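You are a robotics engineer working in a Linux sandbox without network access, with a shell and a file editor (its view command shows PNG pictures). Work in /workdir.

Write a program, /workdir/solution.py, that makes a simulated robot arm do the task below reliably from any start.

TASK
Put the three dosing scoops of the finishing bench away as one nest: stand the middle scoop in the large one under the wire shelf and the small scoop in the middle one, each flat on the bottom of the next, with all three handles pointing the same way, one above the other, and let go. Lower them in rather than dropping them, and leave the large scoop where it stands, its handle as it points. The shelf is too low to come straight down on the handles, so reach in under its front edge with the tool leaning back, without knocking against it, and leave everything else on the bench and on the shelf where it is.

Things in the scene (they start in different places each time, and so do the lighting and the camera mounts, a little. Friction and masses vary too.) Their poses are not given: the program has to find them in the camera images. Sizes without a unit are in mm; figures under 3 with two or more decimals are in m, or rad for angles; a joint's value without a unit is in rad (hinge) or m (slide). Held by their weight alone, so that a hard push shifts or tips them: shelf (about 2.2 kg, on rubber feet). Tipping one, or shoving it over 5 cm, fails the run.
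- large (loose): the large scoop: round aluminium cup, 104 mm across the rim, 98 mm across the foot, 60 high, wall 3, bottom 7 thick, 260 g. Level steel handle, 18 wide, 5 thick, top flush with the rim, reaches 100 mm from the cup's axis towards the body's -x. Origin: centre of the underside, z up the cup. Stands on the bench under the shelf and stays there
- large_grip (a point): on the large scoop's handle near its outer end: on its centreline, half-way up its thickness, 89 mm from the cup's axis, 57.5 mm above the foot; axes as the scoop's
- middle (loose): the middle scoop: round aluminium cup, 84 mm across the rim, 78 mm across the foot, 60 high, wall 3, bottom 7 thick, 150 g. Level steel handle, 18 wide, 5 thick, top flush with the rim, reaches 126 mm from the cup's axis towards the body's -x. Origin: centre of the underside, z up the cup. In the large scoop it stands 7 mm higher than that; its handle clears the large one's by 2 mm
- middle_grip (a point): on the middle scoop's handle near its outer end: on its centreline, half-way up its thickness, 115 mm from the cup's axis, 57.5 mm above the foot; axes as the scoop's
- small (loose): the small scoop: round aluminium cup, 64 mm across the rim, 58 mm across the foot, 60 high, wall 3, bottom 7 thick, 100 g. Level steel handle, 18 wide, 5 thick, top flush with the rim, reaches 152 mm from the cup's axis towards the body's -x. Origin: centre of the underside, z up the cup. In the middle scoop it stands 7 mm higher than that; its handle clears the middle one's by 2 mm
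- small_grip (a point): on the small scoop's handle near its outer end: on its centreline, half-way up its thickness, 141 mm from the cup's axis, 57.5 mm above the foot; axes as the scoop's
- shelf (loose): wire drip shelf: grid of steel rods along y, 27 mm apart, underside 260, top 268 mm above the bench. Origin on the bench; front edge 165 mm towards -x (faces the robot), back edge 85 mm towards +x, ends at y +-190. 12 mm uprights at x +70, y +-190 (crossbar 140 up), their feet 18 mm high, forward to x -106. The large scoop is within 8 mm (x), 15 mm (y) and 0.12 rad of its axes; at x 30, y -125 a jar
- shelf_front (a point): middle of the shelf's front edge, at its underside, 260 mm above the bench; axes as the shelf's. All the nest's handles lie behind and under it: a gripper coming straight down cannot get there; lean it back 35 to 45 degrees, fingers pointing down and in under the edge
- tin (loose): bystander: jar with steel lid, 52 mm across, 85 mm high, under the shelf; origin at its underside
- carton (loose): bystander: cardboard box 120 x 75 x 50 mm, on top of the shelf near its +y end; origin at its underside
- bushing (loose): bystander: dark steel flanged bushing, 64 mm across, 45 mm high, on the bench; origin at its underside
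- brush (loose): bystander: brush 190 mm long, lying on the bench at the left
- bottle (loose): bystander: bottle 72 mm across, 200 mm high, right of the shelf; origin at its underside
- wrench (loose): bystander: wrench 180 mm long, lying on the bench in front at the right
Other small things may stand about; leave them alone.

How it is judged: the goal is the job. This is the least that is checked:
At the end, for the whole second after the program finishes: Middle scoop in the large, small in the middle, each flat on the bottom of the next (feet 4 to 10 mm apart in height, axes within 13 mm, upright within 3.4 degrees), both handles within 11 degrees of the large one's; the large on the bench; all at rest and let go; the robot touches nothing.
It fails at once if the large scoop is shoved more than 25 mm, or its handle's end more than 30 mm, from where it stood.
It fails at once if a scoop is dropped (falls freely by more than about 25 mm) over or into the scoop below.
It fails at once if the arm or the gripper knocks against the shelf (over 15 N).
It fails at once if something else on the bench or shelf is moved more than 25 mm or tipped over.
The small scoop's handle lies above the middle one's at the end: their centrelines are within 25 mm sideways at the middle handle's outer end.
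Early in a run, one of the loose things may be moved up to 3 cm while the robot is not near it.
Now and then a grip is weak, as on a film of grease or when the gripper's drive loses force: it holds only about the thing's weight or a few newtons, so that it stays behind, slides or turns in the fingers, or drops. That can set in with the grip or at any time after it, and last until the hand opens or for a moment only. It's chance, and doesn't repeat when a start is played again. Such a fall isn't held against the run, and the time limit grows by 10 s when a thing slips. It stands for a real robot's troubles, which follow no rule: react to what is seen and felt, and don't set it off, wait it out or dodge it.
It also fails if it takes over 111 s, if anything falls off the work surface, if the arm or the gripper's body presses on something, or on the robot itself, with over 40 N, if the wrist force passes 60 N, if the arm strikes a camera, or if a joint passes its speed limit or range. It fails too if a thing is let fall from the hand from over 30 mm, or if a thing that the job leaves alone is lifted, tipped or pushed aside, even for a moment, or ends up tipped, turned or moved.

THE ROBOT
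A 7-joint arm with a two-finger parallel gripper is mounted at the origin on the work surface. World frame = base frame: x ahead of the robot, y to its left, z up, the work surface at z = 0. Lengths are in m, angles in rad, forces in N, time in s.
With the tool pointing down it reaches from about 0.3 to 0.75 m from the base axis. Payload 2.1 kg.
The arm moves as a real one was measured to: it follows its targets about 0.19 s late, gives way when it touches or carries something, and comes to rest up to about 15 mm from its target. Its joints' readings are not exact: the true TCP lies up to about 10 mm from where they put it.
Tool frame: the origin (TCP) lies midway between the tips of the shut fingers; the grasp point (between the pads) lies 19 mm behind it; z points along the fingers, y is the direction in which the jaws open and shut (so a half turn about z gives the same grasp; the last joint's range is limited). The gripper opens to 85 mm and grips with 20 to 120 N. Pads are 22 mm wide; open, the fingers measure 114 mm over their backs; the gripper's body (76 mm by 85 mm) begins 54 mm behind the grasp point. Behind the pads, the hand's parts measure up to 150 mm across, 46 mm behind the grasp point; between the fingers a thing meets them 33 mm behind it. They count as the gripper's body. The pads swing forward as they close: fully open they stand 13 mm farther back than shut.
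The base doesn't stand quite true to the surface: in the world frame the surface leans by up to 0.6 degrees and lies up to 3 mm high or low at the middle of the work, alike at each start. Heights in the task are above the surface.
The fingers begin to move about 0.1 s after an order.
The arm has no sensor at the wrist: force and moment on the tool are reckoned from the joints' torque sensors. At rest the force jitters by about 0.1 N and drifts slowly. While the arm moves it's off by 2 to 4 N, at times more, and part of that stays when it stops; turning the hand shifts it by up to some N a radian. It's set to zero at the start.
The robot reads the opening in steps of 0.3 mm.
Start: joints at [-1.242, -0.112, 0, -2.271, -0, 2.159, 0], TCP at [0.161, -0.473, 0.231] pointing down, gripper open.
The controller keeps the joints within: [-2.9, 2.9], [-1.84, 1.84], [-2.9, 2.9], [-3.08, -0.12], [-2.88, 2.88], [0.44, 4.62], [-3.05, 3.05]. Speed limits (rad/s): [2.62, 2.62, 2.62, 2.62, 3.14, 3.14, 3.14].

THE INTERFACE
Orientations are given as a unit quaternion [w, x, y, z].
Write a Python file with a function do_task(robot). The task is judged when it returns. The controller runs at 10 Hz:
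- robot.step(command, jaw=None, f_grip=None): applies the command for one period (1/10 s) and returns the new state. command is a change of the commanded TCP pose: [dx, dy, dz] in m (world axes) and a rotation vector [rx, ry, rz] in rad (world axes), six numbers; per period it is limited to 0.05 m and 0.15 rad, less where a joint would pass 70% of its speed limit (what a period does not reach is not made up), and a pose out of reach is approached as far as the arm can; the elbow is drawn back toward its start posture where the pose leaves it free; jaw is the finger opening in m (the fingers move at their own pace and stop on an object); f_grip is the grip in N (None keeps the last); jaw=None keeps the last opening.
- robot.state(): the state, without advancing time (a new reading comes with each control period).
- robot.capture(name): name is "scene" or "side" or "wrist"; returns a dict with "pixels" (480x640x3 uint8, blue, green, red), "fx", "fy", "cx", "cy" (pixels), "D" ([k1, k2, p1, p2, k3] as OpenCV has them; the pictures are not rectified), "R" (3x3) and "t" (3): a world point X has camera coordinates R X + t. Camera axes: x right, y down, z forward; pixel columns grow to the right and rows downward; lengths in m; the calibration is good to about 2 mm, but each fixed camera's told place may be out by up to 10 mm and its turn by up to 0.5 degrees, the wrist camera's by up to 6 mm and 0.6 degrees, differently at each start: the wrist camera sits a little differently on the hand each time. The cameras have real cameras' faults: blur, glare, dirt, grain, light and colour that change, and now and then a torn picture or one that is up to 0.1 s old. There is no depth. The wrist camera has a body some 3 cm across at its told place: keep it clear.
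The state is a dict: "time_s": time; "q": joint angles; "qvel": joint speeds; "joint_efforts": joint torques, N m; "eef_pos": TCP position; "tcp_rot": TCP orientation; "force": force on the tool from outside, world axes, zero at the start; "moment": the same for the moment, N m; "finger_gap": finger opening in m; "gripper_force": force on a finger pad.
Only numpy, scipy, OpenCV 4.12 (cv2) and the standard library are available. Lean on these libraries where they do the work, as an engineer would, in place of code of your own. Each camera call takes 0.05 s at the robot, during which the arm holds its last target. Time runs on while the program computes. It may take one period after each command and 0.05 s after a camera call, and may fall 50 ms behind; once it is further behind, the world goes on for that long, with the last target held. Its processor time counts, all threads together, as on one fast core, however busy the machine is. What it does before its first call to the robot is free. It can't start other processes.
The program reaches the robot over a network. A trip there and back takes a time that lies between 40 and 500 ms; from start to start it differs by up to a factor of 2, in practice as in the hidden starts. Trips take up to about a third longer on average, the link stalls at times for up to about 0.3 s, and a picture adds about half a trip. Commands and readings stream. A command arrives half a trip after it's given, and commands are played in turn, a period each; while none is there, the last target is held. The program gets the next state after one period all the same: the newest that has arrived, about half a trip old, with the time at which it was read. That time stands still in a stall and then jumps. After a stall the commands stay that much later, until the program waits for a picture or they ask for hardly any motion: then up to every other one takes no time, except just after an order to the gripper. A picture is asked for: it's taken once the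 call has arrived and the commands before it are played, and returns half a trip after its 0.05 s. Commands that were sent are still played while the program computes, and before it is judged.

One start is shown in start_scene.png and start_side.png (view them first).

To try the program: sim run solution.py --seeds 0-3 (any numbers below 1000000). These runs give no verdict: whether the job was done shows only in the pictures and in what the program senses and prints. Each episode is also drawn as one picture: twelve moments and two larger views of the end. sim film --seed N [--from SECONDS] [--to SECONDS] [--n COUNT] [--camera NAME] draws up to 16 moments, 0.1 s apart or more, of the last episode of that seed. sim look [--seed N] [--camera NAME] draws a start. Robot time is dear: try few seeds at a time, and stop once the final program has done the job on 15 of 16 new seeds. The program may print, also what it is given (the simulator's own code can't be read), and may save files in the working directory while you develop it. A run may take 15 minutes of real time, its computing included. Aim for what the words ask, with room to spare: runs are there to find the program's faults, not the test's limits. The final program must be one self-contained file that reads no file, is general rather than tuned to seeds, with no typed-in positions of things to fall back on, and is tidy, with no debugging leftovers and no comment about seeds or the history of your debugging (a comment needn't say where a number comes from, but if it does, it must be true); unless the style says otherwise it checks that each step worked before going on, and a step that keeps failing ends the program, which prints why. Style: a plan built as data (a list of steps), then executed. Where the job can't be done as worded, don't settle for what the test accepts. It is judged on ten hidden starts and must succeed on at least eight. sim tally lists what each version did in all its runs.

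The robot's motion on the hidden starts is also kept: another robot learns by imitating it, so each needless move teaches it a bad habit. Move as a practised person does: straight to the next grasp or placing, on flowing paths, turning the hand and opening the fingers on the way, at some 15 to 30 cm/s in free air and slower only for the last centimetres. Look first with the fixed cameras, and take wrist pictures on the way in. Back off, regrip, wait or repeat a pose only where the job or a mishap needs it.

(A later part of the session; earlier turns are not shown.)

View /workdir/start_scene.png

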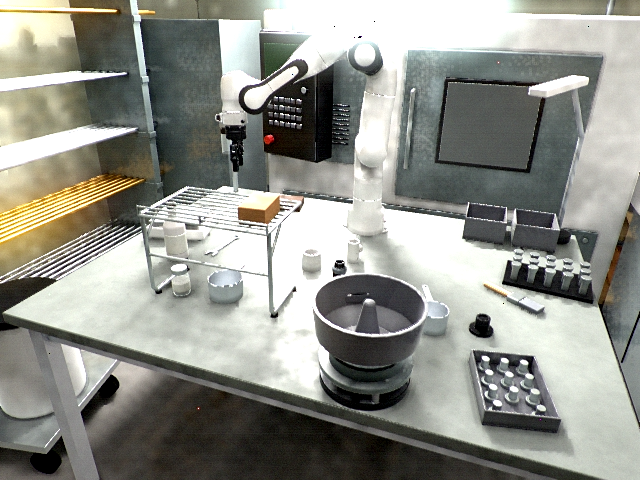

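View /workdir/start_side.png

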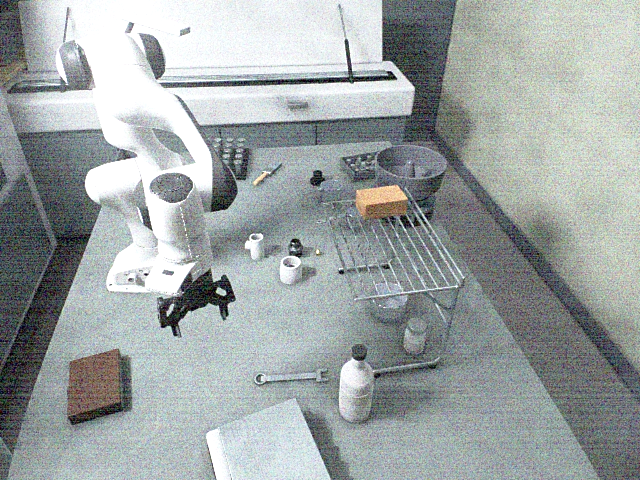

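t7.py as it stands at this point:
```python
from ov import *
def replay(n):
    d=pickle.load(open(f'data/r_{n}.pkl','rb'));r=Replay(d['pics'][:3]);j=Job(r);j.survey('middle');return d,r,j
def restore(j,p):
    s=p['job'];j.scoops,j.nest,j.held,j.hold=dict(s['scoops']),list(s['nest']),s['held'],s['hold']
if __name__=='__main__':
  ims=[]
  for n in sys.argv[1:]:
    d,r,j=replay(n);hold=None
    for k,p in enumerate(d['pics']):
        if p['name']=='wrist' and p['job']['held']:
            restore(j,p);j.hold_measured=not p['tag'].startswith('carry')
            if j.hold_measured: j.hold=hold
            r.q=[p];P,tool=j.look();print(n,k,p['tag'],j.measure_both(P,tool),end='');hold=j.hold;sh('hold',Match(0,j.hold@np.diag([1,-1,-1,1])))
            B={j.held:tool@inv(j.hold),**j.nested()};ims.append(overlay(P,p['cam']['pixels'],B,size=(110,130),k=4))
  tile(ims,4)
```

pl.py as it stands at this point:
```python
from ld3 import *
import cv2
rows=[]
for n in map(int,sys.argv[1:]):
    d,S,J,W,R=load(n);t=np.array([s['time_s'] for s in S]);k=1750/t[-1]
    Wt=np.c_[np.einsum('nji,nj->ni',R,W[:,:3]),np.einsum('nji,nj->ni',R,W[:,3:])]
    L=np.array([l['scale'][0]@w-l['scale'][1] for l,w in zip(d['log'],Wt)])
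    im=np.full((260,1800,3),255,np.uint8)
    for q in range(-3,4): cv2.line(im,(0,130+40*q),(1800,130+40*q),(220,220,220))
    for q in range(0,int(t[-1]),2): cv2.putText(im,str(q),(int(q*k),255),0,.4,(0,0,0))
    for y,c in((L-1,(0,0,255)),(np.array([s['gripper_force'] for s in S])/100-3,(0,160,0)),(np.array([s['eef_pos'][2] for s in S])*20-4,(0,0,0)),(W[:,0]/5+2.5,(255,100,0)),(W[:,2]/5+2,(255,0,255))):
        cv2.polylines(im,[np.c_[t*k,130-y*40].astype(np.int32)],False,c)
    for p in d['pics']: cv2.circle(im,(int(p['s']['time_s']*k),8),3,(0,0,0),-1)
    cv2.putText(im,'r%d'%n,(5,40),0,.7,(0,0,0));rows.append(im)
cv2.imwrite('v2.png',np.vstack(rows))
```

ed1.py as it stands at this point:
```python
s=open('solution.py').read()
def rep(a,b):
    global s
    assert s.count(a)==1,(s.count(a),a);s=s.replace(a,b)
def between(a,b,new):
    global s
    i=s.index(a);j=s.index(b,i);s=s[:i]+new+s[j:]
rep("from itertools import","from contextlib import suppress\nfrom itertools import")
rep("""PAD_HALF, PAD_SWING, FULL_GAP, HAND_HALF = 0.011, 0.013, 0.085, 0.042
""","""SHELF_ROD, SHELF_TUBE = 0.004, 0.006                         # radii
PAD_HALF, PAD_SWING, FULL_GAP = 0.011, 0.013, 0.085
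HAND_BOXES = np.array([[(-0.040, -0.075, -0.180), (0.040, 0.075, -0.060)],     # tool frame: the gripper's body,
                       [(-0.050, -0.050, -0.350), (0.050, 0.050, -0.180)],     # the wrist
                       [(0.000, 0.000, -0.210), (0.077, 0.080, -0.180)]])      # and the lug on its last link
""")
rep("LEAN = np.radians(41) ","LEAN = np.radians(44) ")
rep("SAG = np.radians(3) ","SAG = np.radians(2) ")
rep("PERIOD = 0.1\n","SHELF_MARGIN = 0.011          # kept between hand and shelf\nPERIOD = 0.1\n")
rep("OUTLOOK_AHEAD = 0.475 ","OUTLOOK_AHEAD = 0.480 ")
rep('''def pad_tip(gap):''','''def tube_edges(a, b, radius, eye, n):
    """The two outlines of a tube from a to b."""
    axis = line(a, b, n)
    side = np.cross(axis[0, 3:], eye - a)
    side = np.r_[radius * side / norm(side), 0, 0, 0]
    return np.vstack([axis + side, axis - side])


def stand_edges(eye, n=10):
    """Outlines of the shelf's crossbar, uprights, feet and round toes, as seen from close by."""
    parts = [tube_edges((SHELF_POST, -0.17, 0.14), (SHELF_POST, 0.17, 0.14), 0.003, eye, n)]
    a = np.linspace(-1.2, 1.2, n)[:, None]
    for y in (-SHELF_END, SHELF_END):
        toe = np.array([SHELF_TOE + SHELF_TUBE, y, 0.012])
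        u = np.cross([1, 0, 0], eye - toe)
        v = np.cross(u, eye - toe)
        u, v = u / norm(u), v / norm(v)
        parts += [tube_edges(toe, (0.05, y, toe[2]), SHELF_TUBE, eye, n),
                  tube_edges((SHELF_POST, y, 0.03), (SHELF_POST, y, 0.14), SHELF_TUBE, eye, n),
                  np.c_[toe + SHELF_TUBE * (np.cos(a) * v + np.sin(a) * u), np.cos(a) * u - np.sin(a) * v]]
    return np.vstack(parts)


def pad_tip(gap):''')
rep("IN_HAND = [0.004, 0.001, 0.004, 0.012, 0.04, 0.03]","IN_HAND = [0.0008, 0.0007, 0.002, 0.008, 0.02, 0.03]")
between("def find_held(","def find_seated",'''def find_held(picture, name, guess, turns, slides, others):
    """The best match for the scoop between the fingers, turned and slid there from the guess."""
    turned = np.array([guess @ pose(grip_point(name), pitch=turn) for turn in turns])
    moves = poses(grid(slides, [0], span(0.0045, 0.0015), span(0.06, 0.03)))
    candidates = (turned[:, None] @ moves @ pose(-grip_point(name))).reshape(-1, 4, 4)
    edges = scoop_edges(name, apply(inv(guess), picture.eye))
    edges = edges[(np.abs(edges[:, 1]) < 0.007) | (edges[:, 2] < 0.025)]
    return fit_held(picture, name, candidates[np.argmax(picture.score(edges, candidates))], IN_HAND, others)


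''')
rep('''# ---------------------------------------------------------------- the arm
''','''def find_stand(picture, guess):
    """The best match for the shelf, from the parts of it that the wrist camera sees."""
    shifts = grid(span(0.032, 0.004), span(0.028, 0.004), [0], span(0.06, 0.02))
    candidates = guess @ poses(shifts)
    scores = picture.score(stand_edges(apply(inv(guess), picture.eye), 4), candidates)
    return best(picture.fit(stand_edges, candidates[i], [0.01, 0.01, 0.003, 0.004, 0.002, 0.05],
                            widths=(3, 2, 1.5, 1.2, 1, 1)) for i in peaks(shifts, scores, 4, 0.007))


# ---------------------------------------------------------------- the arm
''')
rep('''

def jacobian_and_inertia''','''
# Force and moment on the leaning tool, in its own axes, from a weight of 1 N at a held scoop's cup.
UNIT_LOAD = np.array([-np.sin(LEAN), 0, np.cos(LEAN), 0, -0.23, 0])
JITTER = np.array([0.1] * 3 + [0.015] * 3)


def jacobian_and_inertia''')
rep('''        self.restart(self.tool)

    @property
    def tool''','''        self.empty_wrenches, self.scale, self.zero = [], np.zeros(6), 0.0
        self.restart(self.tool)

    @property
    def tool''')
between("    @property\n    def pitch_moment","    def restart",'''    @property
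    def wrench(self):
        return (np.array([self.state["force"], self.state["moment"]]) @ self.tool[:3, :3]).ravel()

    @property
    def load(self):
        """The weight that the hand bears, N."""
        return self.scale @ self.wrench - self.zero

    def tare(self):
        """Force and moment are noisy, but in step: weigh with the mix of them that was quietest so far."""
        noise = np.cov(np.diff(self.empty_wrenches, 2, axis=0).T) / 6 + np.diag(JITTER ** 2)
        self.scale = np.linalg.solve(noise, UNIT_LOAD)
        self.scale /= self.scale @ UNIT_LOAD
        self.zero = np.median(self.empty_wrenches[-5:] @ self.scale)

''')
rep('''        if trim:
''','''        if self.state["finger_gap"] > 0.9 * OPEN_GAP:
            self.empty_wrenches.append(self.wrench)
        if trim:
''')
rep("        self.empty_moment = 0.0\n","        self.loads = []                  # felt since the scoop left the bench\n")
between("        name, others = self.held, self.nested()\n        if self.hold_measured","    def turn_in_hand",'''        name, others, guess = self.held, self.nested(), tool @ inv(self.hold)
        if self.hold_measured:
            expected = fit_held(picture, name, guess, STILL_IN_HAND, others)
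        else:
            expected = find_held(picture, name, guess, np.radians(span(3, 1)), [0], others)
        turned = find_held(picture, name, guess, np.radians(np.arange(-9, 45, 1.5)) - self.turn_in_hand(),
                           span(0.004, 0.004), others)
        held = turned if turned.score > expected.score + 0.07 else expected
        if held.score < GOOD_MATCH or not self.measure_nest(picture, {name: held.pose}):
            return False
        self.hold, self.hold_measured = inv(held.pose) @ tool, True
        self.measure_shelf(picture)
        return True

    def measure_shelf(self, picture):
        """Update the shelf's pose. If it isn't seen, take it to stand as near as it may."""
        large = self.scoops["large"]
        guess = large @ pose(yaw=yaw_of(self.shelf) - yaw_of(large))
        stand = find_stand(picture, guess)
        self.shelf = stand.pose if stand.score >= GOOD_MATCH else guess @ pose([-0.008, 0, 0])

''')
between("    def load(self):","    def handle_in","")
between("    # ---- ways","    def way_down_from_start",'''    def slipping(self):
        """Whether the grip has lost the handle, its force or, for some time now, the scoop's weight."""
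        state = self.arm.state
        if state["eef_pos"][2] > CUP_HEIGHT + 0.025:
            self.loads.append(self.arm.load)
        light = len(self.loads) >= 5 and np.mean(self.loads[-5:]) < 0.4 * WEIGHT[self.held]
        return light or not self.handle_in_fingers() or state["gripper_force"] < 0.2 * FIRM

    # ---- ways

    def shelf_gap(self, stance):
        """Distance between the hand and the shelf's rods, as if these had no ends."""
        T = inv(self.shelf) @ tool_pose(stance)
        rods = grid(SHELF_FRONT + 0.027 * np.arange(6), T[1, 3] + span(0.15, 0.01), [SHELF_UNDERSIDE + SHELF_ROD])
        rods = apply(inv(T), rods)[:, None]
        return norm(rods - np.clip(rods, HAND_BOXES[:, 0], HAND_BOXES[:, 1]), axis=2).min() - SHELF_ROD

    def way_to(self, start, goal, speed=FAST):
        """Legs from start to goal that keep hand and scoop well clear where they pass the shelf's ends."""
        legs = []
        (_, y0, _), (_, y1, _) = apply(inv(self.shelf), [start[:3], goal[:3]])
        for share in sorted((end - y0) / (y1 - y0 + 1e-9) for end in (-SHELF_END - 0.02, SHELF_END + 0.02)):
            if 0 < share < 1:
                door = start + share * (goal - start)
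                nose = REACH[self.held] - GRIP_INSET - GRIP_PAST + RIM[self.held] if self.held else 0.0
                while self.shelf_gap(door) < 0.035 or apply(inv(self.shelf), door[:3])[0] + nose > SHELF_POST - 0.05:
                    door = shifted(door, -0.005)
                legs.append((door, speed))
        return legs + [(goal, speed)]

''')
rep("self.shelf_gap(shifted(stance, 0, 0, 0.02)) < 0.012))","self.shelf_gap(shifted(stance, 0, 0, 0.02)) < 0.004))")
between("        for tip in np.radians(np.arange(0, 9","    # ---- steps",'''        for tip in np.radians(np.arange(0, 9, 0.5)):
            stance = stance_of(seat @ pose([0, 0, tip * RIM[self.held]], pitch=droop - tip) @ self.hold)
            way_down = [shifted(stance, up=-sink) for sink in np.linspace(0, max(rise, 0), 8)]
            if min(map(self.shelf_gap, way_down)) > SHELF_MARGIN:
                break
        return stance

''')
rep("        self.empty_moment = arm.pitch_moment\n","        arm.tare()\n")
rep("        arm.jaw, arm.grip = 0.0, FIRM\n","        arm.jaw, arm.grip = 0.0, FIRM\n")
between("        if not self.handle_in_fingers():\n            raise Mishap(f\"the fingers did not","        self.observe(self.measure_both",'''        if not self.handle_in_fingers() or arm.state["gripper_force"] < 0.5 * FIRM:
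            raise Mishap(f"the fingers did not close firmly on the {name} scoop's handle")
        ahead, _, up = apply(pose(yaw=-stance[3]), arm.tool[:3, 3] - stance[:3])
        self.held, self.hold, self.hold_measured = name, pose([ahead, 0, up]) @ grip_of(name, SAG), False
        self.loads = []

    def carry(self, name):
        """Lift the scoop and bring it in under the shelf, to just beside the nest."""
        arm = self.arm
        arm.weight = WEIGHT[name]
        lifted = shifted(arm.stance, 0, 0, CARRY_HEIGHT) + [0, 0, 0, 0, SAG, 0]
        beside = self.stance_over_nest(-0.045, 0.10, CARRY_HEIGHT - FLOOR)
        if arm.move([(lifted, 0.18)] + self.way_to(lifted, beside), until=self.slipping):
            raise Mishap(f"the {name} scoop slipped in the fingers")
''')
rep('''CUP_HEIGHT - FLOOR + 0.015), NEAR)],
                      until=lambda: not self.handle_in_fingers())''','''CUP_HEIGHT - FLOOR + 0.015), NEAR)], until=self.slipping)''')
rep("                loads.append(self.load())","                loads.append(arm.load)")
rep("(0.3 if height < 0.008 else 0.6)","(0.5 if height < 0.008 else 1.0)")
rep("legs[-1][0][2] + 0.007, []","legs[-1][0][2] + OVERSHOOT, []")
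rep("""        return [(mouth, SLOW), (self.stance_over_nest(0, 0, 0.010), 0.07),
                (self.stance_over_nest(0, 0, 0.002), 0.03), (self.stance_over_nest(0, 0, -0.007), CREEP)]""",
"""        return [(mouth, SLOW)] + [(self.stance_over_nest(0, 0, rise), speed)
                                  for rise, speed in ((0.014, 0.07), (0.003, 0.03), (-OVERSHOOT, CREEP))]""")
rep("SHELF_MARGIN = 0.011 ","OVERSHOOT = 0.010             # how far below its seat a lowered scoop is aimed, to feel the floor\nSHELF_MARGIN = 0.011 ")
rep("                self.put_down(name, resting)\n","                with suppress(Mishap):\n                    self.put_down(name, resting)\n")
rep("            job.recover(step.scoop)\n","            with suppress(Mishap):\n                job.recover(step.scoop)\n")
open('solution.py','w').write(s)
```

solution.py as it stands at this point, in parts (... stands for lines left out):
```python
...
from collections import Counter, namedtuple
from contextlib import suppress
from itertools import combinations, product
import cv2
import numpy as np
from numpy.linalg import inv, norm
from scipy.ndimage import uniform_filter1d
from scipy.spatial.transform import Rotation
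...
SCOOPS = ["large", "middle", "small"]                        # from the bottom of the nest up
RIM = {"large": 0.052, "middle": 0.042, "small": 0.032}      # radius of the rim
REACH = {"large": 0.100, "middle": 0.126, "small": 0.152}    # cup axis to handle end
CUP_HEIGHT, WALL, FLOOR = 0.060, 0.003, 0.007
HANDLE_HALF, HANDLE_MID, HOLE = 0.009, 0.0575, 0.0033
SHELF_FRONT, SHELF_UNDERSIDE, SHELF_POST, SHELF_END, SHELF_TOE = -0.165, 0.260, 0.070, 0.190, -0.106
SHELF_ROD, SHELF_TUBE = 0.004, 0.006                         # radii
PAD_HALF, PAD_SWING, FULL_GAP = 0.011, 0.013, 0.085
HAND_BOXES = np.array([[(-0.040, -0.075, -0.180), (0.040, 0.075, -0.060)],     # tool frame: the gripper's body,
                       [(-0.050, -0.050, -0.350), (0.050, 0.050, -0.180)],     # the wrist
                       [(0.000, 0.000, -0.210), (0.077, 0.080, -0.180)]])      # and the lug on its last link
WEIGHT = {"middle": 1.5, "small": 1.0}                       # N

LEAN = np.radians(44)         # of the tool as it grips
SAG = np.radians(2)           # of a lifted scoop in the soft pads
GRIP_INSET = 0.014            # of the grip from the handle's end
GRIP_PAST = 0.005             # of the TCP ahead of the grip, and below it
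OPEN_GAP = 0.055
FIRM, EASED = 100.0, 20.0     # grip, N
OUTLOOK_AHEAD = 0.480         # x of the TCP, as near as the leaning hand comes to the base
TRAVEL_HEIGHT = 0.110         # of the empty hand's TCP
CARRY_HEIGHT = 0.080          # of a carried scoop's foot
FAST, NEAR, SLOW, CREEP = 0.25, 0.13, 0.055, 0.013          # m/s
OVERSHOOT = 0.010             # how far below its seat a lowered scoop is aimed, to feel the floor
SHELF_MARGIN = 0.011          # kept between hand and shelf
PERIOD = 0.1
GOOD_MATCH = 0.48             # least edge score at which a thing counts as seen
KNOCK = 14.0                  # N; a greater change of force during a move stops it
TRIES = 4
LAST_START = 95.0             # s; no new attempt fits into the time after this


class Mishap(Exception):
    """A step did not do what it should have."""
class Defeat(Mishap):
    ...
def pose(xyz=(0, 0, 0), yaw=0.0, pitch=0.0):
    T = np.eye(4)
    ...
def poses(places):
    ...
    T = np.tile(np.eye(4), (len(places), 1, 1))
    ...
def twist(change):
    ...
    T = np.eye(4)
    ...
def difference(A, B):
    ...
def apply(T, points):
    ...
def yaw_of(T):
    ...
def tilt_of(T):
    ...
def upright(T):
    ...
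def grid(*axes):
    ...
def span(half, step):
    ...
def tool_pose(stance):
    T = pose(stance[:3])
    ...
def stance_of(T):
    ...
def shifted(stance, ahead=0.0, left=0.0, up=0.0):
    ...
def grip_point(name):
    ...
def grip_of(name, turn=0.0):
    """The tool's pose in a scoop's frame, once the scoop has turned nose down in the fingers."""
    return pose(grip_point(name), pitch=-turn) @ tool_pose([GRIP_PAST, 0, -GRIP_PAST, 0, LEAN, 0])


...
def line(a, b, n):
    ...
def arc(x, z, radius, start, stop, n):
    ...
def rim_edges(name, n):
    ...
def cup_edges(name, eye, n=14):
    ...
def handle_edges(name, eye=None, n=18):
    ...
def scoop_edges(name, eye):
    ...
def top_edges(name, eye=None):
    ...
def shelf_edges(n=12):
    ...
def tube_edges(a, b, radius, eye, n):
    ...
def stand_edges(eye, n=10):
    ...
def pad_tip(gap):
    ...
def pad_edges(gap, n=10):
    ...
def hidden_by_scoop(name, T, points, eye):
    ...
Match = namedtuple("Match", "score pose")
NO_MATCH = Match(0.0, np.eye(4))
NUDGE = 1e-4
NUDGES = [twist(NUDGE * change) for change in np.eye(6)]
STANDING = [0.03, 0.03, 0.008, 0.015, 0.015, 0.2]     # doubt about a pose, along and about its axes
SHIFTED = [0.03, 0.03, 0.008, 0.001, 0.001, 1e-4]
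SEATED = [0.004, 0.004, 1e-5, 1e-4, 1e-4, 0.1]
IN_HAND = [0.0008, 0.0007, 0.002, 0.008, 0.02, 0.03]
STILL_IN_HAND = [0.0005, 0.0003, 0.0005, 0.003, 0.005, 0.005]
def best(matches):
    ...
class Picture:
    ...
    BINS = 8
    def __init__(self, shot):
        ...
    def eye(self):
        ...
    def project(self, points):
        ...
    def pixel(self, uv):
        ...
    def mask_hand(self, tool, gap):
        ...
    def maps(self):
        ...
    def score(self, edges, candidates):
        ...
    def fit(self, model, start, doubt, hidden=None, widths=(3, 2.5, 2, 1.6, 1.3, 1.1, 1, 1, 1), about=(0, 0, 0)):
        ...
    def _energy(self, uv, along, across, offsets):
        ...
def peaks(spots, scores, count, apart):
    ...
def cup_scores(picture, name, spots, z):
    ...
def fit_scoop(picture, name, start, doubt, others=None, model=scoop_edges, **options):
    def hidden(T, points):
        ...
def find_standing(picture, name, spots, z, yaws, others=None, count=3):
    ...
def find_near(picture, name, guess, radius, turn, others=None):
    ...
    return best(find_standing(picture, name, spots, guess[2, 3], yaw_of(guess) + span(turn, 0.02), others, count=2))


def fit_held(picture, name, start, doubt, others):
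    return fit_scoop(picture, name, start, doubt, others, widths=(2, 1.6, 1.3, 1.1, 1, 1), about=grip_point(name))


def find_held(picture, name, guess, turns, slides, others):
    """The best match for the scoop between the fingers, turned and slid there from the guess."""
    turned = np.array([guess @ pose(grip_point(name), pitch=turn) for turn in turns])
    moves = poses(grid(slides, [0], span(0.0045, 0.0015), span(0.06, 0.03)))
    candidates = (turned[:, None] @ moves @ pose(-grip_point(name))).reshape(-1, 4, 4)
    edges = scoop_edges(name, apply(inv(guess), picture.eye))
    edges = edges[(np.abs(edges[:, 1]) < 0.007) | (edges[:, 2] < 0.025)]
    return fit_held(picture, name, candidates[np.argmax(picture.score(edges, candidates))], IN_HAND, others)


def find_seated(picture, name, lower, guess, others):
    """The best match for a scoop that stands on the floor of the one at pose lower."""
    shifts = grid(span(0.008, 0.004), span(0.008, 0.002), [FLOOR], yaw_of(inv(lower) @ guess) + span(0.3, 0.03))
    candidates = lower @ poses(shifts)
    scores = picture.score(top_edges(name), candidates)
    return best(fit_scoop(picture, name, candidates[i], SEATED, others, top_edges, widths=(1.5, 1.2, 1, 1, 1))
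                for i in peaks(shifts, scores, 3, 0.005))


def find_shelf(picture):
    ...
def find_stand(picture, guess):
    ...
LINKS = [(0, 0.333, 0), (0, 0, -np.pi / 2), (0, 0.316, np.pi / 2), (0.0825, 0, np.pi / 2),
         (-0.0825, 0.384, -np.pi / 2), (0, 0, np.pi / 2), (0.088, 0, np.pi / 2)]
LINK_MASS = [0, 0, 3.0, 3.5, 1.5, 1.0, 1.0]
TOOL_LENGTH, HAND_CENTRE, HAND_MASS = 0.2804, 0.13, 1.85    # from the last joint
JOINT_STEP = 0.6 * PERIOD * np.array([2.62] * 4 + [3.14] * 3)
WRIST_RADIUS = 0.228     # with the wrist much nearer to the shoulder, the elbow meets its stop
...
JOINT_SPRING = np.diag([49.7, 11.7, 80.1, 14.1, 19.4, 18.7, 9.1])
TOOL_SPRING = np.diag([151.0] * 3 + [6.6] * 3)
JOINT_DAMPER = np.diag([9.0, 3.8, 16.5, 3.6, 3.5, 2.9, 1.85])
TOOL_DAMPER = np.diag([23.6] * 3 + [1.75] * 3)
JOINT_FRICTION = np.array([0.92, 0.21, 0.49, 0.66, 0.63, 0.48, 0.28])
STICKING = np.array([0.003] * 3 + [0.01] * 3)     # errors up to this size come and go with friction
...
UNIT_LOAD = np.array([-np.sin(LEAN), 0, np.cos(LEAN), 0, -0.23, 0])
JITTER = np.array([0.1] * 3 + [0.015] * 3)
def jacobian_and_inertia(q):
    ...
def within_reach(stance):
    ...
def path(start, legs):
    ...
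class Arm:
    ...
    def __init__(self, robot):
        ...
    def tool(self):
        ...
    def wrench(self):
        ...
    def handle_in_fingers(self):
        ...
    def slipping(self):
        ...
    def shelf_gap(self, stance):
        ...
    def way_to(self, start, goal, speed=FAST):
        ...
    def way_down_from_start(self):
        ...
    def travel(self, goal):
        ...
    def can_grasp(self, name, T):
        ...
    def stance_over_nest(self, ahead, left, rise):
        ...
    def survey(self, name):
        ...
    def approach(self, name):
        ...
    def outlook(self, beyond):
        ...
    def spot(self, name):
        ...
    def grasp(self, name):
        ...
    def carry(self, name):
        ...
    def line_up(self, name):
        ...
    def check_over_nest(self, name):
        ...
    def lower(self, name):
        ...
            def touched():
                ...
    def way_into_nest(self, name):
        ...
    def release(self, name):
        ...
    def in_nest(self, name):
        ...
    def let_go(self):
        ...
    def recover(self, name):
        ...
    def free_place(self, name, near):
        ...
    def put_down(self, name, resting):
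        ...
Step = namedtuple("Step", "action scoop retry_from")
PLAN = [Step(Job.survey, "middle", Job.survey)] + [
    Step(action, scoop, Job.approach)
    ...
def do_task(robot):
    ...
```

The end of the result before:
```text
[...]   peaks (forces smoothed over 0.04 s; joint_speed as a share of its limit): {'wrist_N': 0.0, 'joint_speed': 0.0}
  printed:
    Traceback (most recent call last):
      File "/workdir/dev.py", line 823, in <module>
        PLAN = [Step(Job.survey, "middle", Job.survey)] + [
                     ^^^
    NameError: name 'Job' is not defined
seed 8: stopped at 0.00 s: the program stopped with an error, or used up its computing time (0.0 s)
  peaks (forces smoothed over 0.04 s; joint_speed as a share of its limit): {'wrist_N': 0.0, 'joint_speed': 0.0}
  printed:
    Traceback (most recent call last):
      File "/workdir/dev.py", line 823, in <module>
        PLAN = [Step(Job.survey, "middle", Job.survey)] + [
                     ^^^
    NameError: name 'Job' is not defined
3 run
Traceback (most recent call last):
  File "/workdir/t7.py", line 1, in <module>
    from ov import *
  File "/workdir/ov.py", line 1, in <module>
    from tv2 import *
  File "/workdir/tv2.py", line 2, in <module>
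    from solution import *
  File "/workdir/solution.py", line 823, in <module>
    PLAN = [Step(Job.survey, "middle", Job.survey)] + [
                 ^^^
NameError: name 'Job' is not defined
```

```bash
cd /workdir && cp sol_v4.py solution.py && sed -i 's|between("    def load(self):","    def handle_in","")|between("    def load(self):\\n        \\"\\"\\"The share","    def handle_in","")|' ed1.py && python3 ed1.py && python3 t7.py 3 4 | tail -9; python3 -m pyflakes solution.py 2>&1 | head; cat > t10.py <<'E'
from t7 import *
d,r,j=replay(4);p=d['pics'][6];restore(j,p);j.hold=grip_of('middle',SAG);j.held='middle'
L=upright(j.scoops['large']);j.scoops['large']=L
for dx in(8,0,-8,-16,-30):
    j.shelf=L@pose([dx/1e3,0,0]);t=time.time()
    print(dx,[(round(np.degrees(s[4]),1),round(j.shelf_gap(s)*1e3)) for s in(j.stance_over_nest(0,0,z) for z in(.068,.06,.014,.003,-.01))],time.time()-t)
E
python3 t10.py
```

```text
h0.67 h0.67 3 5 carry_middle True    hold 0.00 [-106.    -0.1   55. ] [  0.8 -42.7  -0.2]
h0.73 h0.72 3 6 line_up_middle True    hold 0.00 [-106.2   -0.1   54.9] [  0.8 -42.8  -0.4]
h0.67 h0.48 3 7 lower_middle True    hold 0.00 [-105.7   -0.1   55.1] [  0.7 -42.6  -0.4]
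h0.50 h0.45 s0.60 3 10 carry_small True    hold 0.00 [-131.4   -1.2   53.4] [  2.9 -43.4  -0.1]
h0.45 h0.48 3 11 line_up_small False    hold 0.00 [-131.4   -1.2   53.4] [  2.9 -43.4  -0.1]
h0.60 h0.59 4 5 carry_middle True    hold 0.00 [-105.9   -0.2   55.7] [  0.4 -41.8   0.3]
h0.64 h0.46 4 6 line_up_middle True    hold 0.00 [-104.9   -0.2   55.4] [  0.3 -41.4   0.4]
h0.49 h0.35 s0.59 4 10 carry_small True    hold 0.00 [-133.6    0.1   58.1] [ -0.2 -45.8  -0.1]
h0.53 h0.33 s0.60 4 11 line_up_small True    hold 0.00 [-134.1   -0.1   58.2] [ -0.1 -45.7  -0.1]
8 [(np.float64(46.0), 19), (np.float64(46.0), 25), (np.float64(46.0), 24), (np.float64(46.0), 29), (np.float64(46.0), 38)] 0.006256103515625
0 [(np.float64(46.0), 14), (np.float64(46.0), 19), (np.float64(46.0), 16), (np.float64(46.0), 23), (np.float64(46.0), 33)] 0.00577855110168457
-8 [(np.float64(47.5), 14), (np.float64(47.5), 20), (np.float64(46.5), 12), (np.float64(46.0), 18), (np.float64(46.0), 27)] 0.012502908706665039
-16 [(np.float64(49.5), 17), (np.float64(49.5), 23), (np.float64(47.5), 11), (np.float64(46.0), 12), (np.float64(46.0), 22)] 0.02181410789489746
-30 [(np.float64(53.0), 22), (np.float64(53.5), 19), (np.float64(49.5), 12), (np.float64(48.0), 13), (np.float64(46.0), 12)] 0.04292702674865723
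```

```bash
cd /workdir && cat > t11.py <<'E'
from t7 import *
import solution as S
ims=[]
for n,k in eval(sys.argv[1]):
    d,r,j=replay(n);p=d['pics'][k];r.q=[p];P,tool=j.look();name='small' if 'small' in p['tag'] else 'middle'
    g=tool@inv(pose([0,0,0])@grip_of(name,np.radians(float(sys.argv[2]))))
    res=[]
    for dx,dz,pt in grid(span(.008,.004),span(.008,.002),np.radians(span(3,1.5))):
        st=g@pose(grip_point(name))@pose([dx,0,dz],pitch=pt)@pose(-grip_point(name))
        res.append(_S_fh(P,name,st,S.IN_HAND,{}) if 0 else S.fit_scoop(P,name,st,S.IN_HAND,{},widths=(2,1.6,1.3,1.1,1,1),about=grip_point(name)))
    res.sort(key=lambda m:-m.score);print(n,k)
    for m in res[:40:5]: sh('',Match(m.score,inv(m.pose)@tool@np.diag([1,-1,-1,1])))
    a=overlay(P,p['cam']['pixels'],{name:res[0].pose},size=(70,110),k=7);P.mask[:]=1
    ims+=[overlay(P,p['cam']['pixels'],{},centre=res[0].pose,size=(70,110),k=7),a]
tile(ims,4)
E
python3 t11.py "[(3,10),(4,10),(0,15),(3,11)]" -1
```

View /workdir/v.png

```text
3 10
     0.65 [-138.     0.2   60.7] [ -0.7 -41.1   0.2]
     0.63 [-131.7   -0.1   58.2] [ -0.4 -41.   -0.2]
     0.63 [-125.3   -0.3   55.6] [ -0.5 -41.1  -0.1]
     0.62 [-139.     0.2   61.2] [ -0.5 -41.4   0.1]
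     0.61 [-128.9   -0.2   57.1] [ -0.3 -41.3  -0.3]
     0.60 [-127.9   -0.2   56.6] [ -0.7 -40.8   0.3]
     0.58 [-124.6   -0.3   55.3] [ -0.7 -40.9   0.3]
     0.55 [-132.8    0.3   54. ] [ -1.1 -43.3   0.1]
4 10
     0.53 [-140.    -0.    59.7] [ -0.1 -45.7   0.1]
     0.52 [-134.1   -0.1   58.5] [ -0.  -45.7  -0.1]
     0.51 [-133.8    0.    58.2] [ -0.2 -45.8   0. ]
     0.50 [-134.     0.1   58.3] [ -0.1 -45.7  -0.1]
     0.49 [-131.9   -0.4   47.8] [  0.5 -44.8   0.1]
     0.48 [-140.9   -0.2   49.7] [  0.3 -44.2   0.2]
     0.47 [-133.3   -0.4   43.1] [  0.7 -38.6  -0.1]
     0.47 [-140.7    0.    59.6] [  0.4 -41.5  -0.1]
0 15
     0.68 [-134.4    0.8   55.2] [ -0.7 -45.1  -0.2]
     0.66 [-126.4   -0.1   57.8] [  0.3 -42.8  -0.8]
     0.66 [-131.6    0.2   54. ] [ -0.5 -45.2  -0.2]
     0.66 [-131.5    0.2   54. ] [ -0.5 -45.2  -0.2]
     0.65 [-128.6   -0.1   58.9] [  0.3 -42.6  -0.8]
     0.65 [-131.4    0.2   53.9] [ -0.5 -45.3  -0.1]
     0.64 [-131.1    0.3   53.7] [ -0.7 -45.3  -0. ]
     0.64 [-128.5    0.1   59. ] [  0.3 -42.6  -0.8]
3 11
     0.66 [-135.1    0.2   59.5] [ -0.5 -41.2  -0. ]
     0.65 [-132.5    0.1   58.5] [ -0.4 -41.3  -0.2]
     0.64 [-129.6   -0.1   57.3] [ -0.1 -41.4  -0.5]
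     0.63 [-126.8   -0.1   56.3] [  0.1 -41.5  -0.8]
     0.62 [-126.    -0.2   55.9] [  0.  -41.2  -0.5]
     0.60 [-136.3    0.1   59.8] [ -0.6 -40.    0. ]
     0.57 [-132.9    0.2   54.2] [ -0.5 -43.1  -0.1]
     0.55 [-129.8   -0.3   52.5] [ -0.2 -43.6  -0.1]
```

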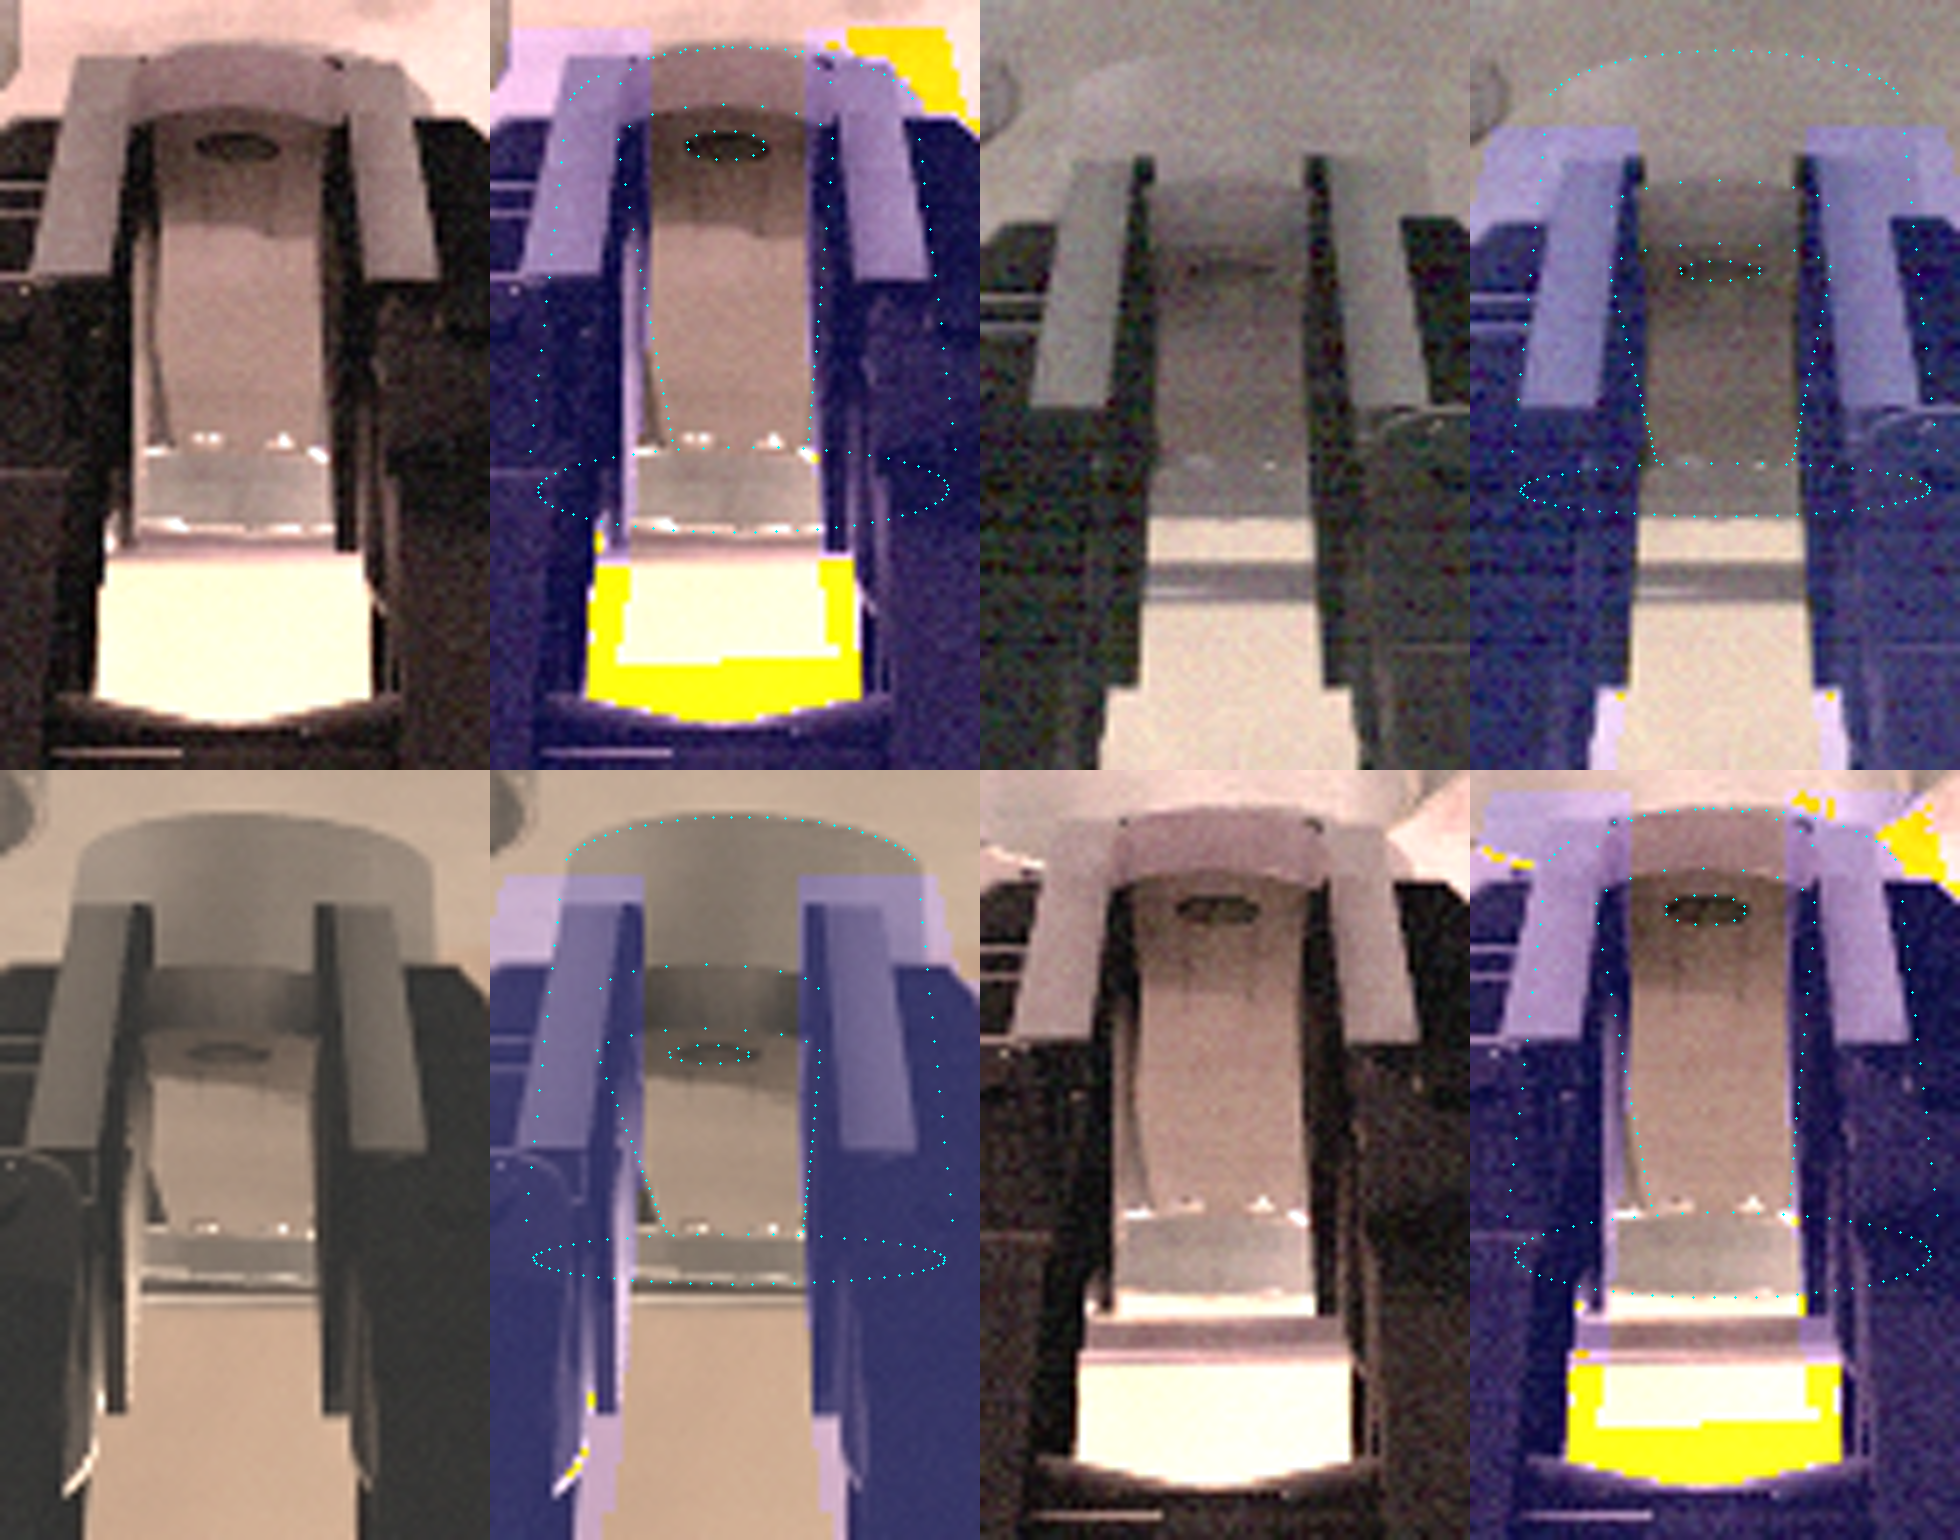

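```bash
cd /workdir && cat > edl.py <<'E'
s=open('solution.py').read()
def rep(a,b):
    global s
    assert s.count(a)==1,(s.count(a),a);s=s.replace(a,b)
def between(a,b,new):
    global s
    assert s.count(a)==1,(s.count(a),a)
    i=s.index(a);j=s.index(b,i);s=s[:i]+new+s[j:]
def save(): open('solution.py','w').write(s)
E
python3 - <<'E'
from edl import *
rep("GRIP_PAST = 0.005             # of the TCP ahead of the grip, and below it\n","GRIP_PAST = 0.005             # of the TCP ahead of the grip\nGRIP_DEPTH = 0.008            # of the TCP below the grip\n")
rep("[GRIP_PAST, 0, -GRIP_PAST, 0, LEAN, 0]","[GRIP_PAST, 0, -GRIP_DEPTH, 0, LEAN, 0]")
between("def find_held(","def find_seated",'''def find_held(picture, name, guess, turns, others):
    """The best match for the scoop between the fingers, turned there from the guess by one of the turns."""
    turned = np.array([guess @ pose(grip_point(name), pitch=turn) for turn in turns])
    moves = poses(grid([0], [0], span(0.0075, 0.0015), span(0.03, 0.03)))
    candidates = (turned[:, None] @ moves @ pose(-grip_point(name))).reshape(-1, 4, 4)
    edges = scoop_edges(name, apply(inv(guess), picture.eye))
    scores = picture.score(edges[(np.abs(edges[:, 1]) < 0.007) | (edges[:, 2] < 0.025)], candidates)
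    heights = np.c_[candidates[:, 2, 3], candidates[:, 2] @ [*grip_point(name), 1]]
    return best(fit_held(picture, name, candidates[i], IN_HAND, others) for i in peaks(heights, scores, 3, 0.0025))


''')
rep("np.radians(span(3, 1)), [0], others)","np.radians(span(3, 0.75)), others)")
rep("""np.radians(np.arange(-9, 45, 1.5)) - self.turn_in_hand(),
                           span(0.004, 0.004), others)""","np.radians(np.arange(-9, 45, 1.0)) - self.turn_in_hand(), others)")
rep("if held.score < GOOD_MATCH or","if held.score < FAIR_MATCH or")
rep("KNOCK = 14.0 ","FAIR_MATCH = 0.38             # the same for the held scoop, which the fingers mostly hide\nKNOCK = 14.0 ")
save()
E
python3 t7.py 3 4 | tail -9 && cat solution.py rec.py > dev.py && python3 -c "import dev" && sim run dev.py --seeds 6-8 && python3 pl.py 5 6 7
```

View /workdir/v2.png

```text
h0.67 h0.66 h0.61 h0.67 h0.66 h0.61 3 5 carry_middle True    hold 0.00 [-106.    -0.1   55. ] [  0.8 -42.7  -0.2]
h0.73 h0.72 h0.46 h0.67 3 6 line_up_middle True    hold 0.00 [-106.2   -0.1   54.9] [  0.8 -42.8  -0.4]
h0.67 h0.52 h0.51 h0.48 3 7 lower_middle True    hold 0.00 [-105.7   -0.1   55.1] [  0.7 -42.6  -0.4]
h0.62 h0.64 h0.50 h0.46 h0.45 h0.62 s0.60 3 10 carry_small True    hold 0.00 [-131.5   -0.1   58.1] [ -0.4 -41.1  -0.2]
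h0.62 h0.48 h0.42 h0.43 s0.66 3 11 line_up_small True    hold 0.00 [-131.4    0.    58. ] [ -0.3 -41.2  -0.3]
h0.60 h0.60 h0.48 h0.60 h0.48 h0.56 4 5 carry_middle True    hold 0.00 [-105.8   -0.2   55.7] [  0.4 -41.8   0.3]
h0.64 h0.50 h0.43 h0.45 4 6 line_up_middle True    hold 0.00 [-104.9   -0.2   55.4] [  0.3 -41.4   0.4]
h0.51 h0.36 h0.51 h0.33 h0.41 h0.33 s0.59 4 10 carry_small True    hold 0.00 [-133.6   -0.2   59.4] [  0.1 -45.3  -0.2]
h0.55 h0.36 h0.43 h0.41 s0.60 4 11 line_up_small True    hold 0.00 [-134.2   -0.1   59.9] [  0.1 -45.   -0.2]
seed 6: ran (34.31 s, 1.59 s of it while the program computed)
  peaks (forces smoothed over 0.04 s; joint_speed as a share of its limit): {'wrist_N': 2.79, 'joint_speed': 0.36}
  printed:
        0.9 survey_middle  shelf 0.00 655.2 -259.6 0.0 | -2.0 0.0 0.0
        5.8 approach_middle  0.00 594.0 153.8 3.5 | 13.6 -0.7 0.6
        10.5 carry_middle h0.64,h0.64,h0.64,h0.64,h0.64,h0.43 held-lower 0.00 -40.7 96.8 85.9 | 1.7 -2.1 -0.1
               hold 0.00 -105.5 0.0 50.3 | 0.6 -43.5 -1.6
               large 0.00 648.6 -260.4 -1.2 | -3.6 -0.8 1.1
               large in shelf 0.00 9.5 1.2 2.7 | -2.6 0.1 -0.2
            gap 26.1 lean 46.4
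        12.5 line_up_middle h0.59,h0.56,h0.58,h0.51 held-lower 0.00 -1.4 0.8 79.4 | -0.6 -2.7 -0.3
               hold 0.00 -104.8 0.1 50.2 | 0.6 -43.6 -1.8
               large 0.00 645.9 -260.6 -0.2 | -3.0 -1.2 0.2
               large in shelf 0.00 7.0 4.0 -0.7 | -2.4 0.1 -0.2
            gap 10.6 lean 47.5
        16.9 release_middle s0.65 large 0.00 646.1 -261.1 0.3 | -3.0 -1.2 0.2
               middle 0.00 -1.0 0.2 7.0 | 0.4 0.0 -0.0
        20.1 approach_small  0.00 616.5 327.4 6.1 | 15.2 -1.6 -0.3
        25.5 carry_small h0.58,h0.41,h0.58,h0.52,h0.39,h0.42,s0.60 held-lower 0.00 -43.7 89.8 84.3 | -2.2 -1.3 -0.2
               hold 0.00 -131.7 0.1 57.0 | 0.3 -43.2 -0.1
               large 0.00 645.4 -258.5 0.9 | -3.0 -1.2 0.2
               large in shelf 0.00 4.3 3.3 0.2 | -1.9 0.2 -0.2
            gap 42.2 lean 45.8
        27.4 line_up_small h0.63,h0.51,h0.45,h0.46,s0.54 held-lower 0.00 -2.6 8.4 81.0 | 0.5 0.8 -0.2
               hold 0.00 -130.4 0.1 56.6 | 0.4 -43.4 -0.2
               large 0.00 643.1 -260.9 -1.2 | -3.0 -1.2 0.2
               large in shelf 0.00 6.4 3.6 -0.1 | -2.2 0.1 -0.1
            gap 5.2 lean 43.8
        32.0 release_small s0.56,s0.63 large 0.00 645.7 -260.5 -0.2 | -3.0 -1.2 0.2
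               middle 0.00 -0.3 0.2 7.0 | 0.3 -0.0 0.0
               small 0.00 -3.5 -0.3 7.0 | -0.1 0.0 0.0
    The three scoops are nested.
    record 6
seed 7: ran (6.82 s, 1.23 s of it while the program computed)
  peaks (forces smoothed over 0.04 s; joint_speed as a share of its limit): {'wrist_N': 0.05, 'joint_speed': 0.0}
  printed:
    0.9 s, survey: the fixed cameras do not agree on the shelf
    2.2 s, survey: the fixed cameras do not agree on the shelf
    3.4 s, survey: the fixed cameras do not agree on the shelf
    4.6 s, survey: the fixed cameras do not agree on the shelf
    Giving up: the fixed cameras do not agree on the shelf.
    record 5
seed 8: ran (35.55 s, 1.68 s of it while the program computed)
  peaks (forces smoothed over 0.04 s; joint_speed as a share of its limit): {'wrist_N': 2.46, 'joint_speed': 0.34}
  printed:
        1.0 survey_middle  shelf 0.00 643.1 -245.5 0.0 | 1.5 0.0 0.0
        7.8 approach_middle  0.00 640.1 330.9 7.0 | 17.4 -0.4 0.7
        13.2 carry_middle h0.68,h0.69,h0.71,h0.68,h0.69,h0.60 held-lower 0.00 -42.6 91.1 84.2 | 0.5 -2.0 -1.6
               hold 0.00 -102.7 -0.1 54.9 | 0.1 -43.9 -0.4
               large 0.00 637.0 -238.3 -3.5 | 0.9 -0.3 1.9
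               large in shelf 0.00 7.3 -4.5 0.9 | -2.4 0.0 -0.1
            gap 27.3 lean 46.3
        15.1 line_up_middle h0.68,h0.47,h0.49,h0.52 held-lower 0.00 -3.3 4.0 81.7 | -0.0 -2.5 -2.4
               hold 0.00 -101.9 -0.1 54.8 | 0.1 -43.9 -0.5
               large 0.00 635.8 -239.3 -3.8 | 1.0 -0.5 2.1
               large in shelf 0.00 8.6 -6.2 2.8 | -1.4 0.0 0.4
            gap 2.9 lean 46.9
        19.3 release_middle s0.66 large 0.00 633.0 -239.5 0.9 | 1.0 -0.6 2.1
               middle 0.00 -2.0 0.3 7.0 | -0.1 0.0 0.0
        22.0 approach_small  0.00 619.1 175.7 5.1 | 10.5 -1.4 1.3
        26.8 carry_small h0.61,h0.55,h0.63,h0.51,h0.50,h0.62,s0.54 held-lower 0.00 -19.6 103.8 81.9 | -13.9 -1.1 -2.3
               hold 0.00 -132.0 0.6 50.2 | -0.5 -44.5 0.1
               large 0.00 637.2 -236.8 -0.4 | 1.0 -0.6 2.0
               large in shelf 0.00 7.6 -3.3 3.0 | -2.5 -0.1 -0.2
            gap 50.5 lean 46.1
        28.8 line_up_small h0.59,h0.39,h0.39,h0.35,s0.63 held-lower 0.00 -6.3 5.6 80.2 | 6.9 0.8 -2.4
               hold 0.00 -131.4 0.6 50.3 | -0.6 -44.3 0.1
               large 0.00 631.0 -239.6 -2.2 | 1.0 -0.6 2.0
               large in shelf 0.00 2.9 -1.6 0.7 | -2.5 0.1 0.5
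            gap 12.6 lean 44.4
        33.3 release_small s0.63,s0.68 large 0.00 634.6 -239.0 -0.3 | 1.0 -0.6 2.0
               middle 0.00 -1.6 3.5 7.0 | -1.5 -0.0 -0.0
               small 0.00 -2.5 0.6 7.0 | 0.8 0.0 -0.0
    The three scoops are nested.
    record 7
seed 6 drawn, picture: /workdir/pics/film_16_6.png
seed 8 drawn, picture: /workdir/pics/film_16_8.png
3 run
Traceback (most recent call last):
  File "/workdir/pl.py", line 5, in <module>
    d,S,J,W,R=load(n);t=np.array([s['time_s'] for s in S]);k=1750/t[-1]
                                                                  ~^^^^
IndexError: index -1 is out of bounds for axis 0 with size 0
```

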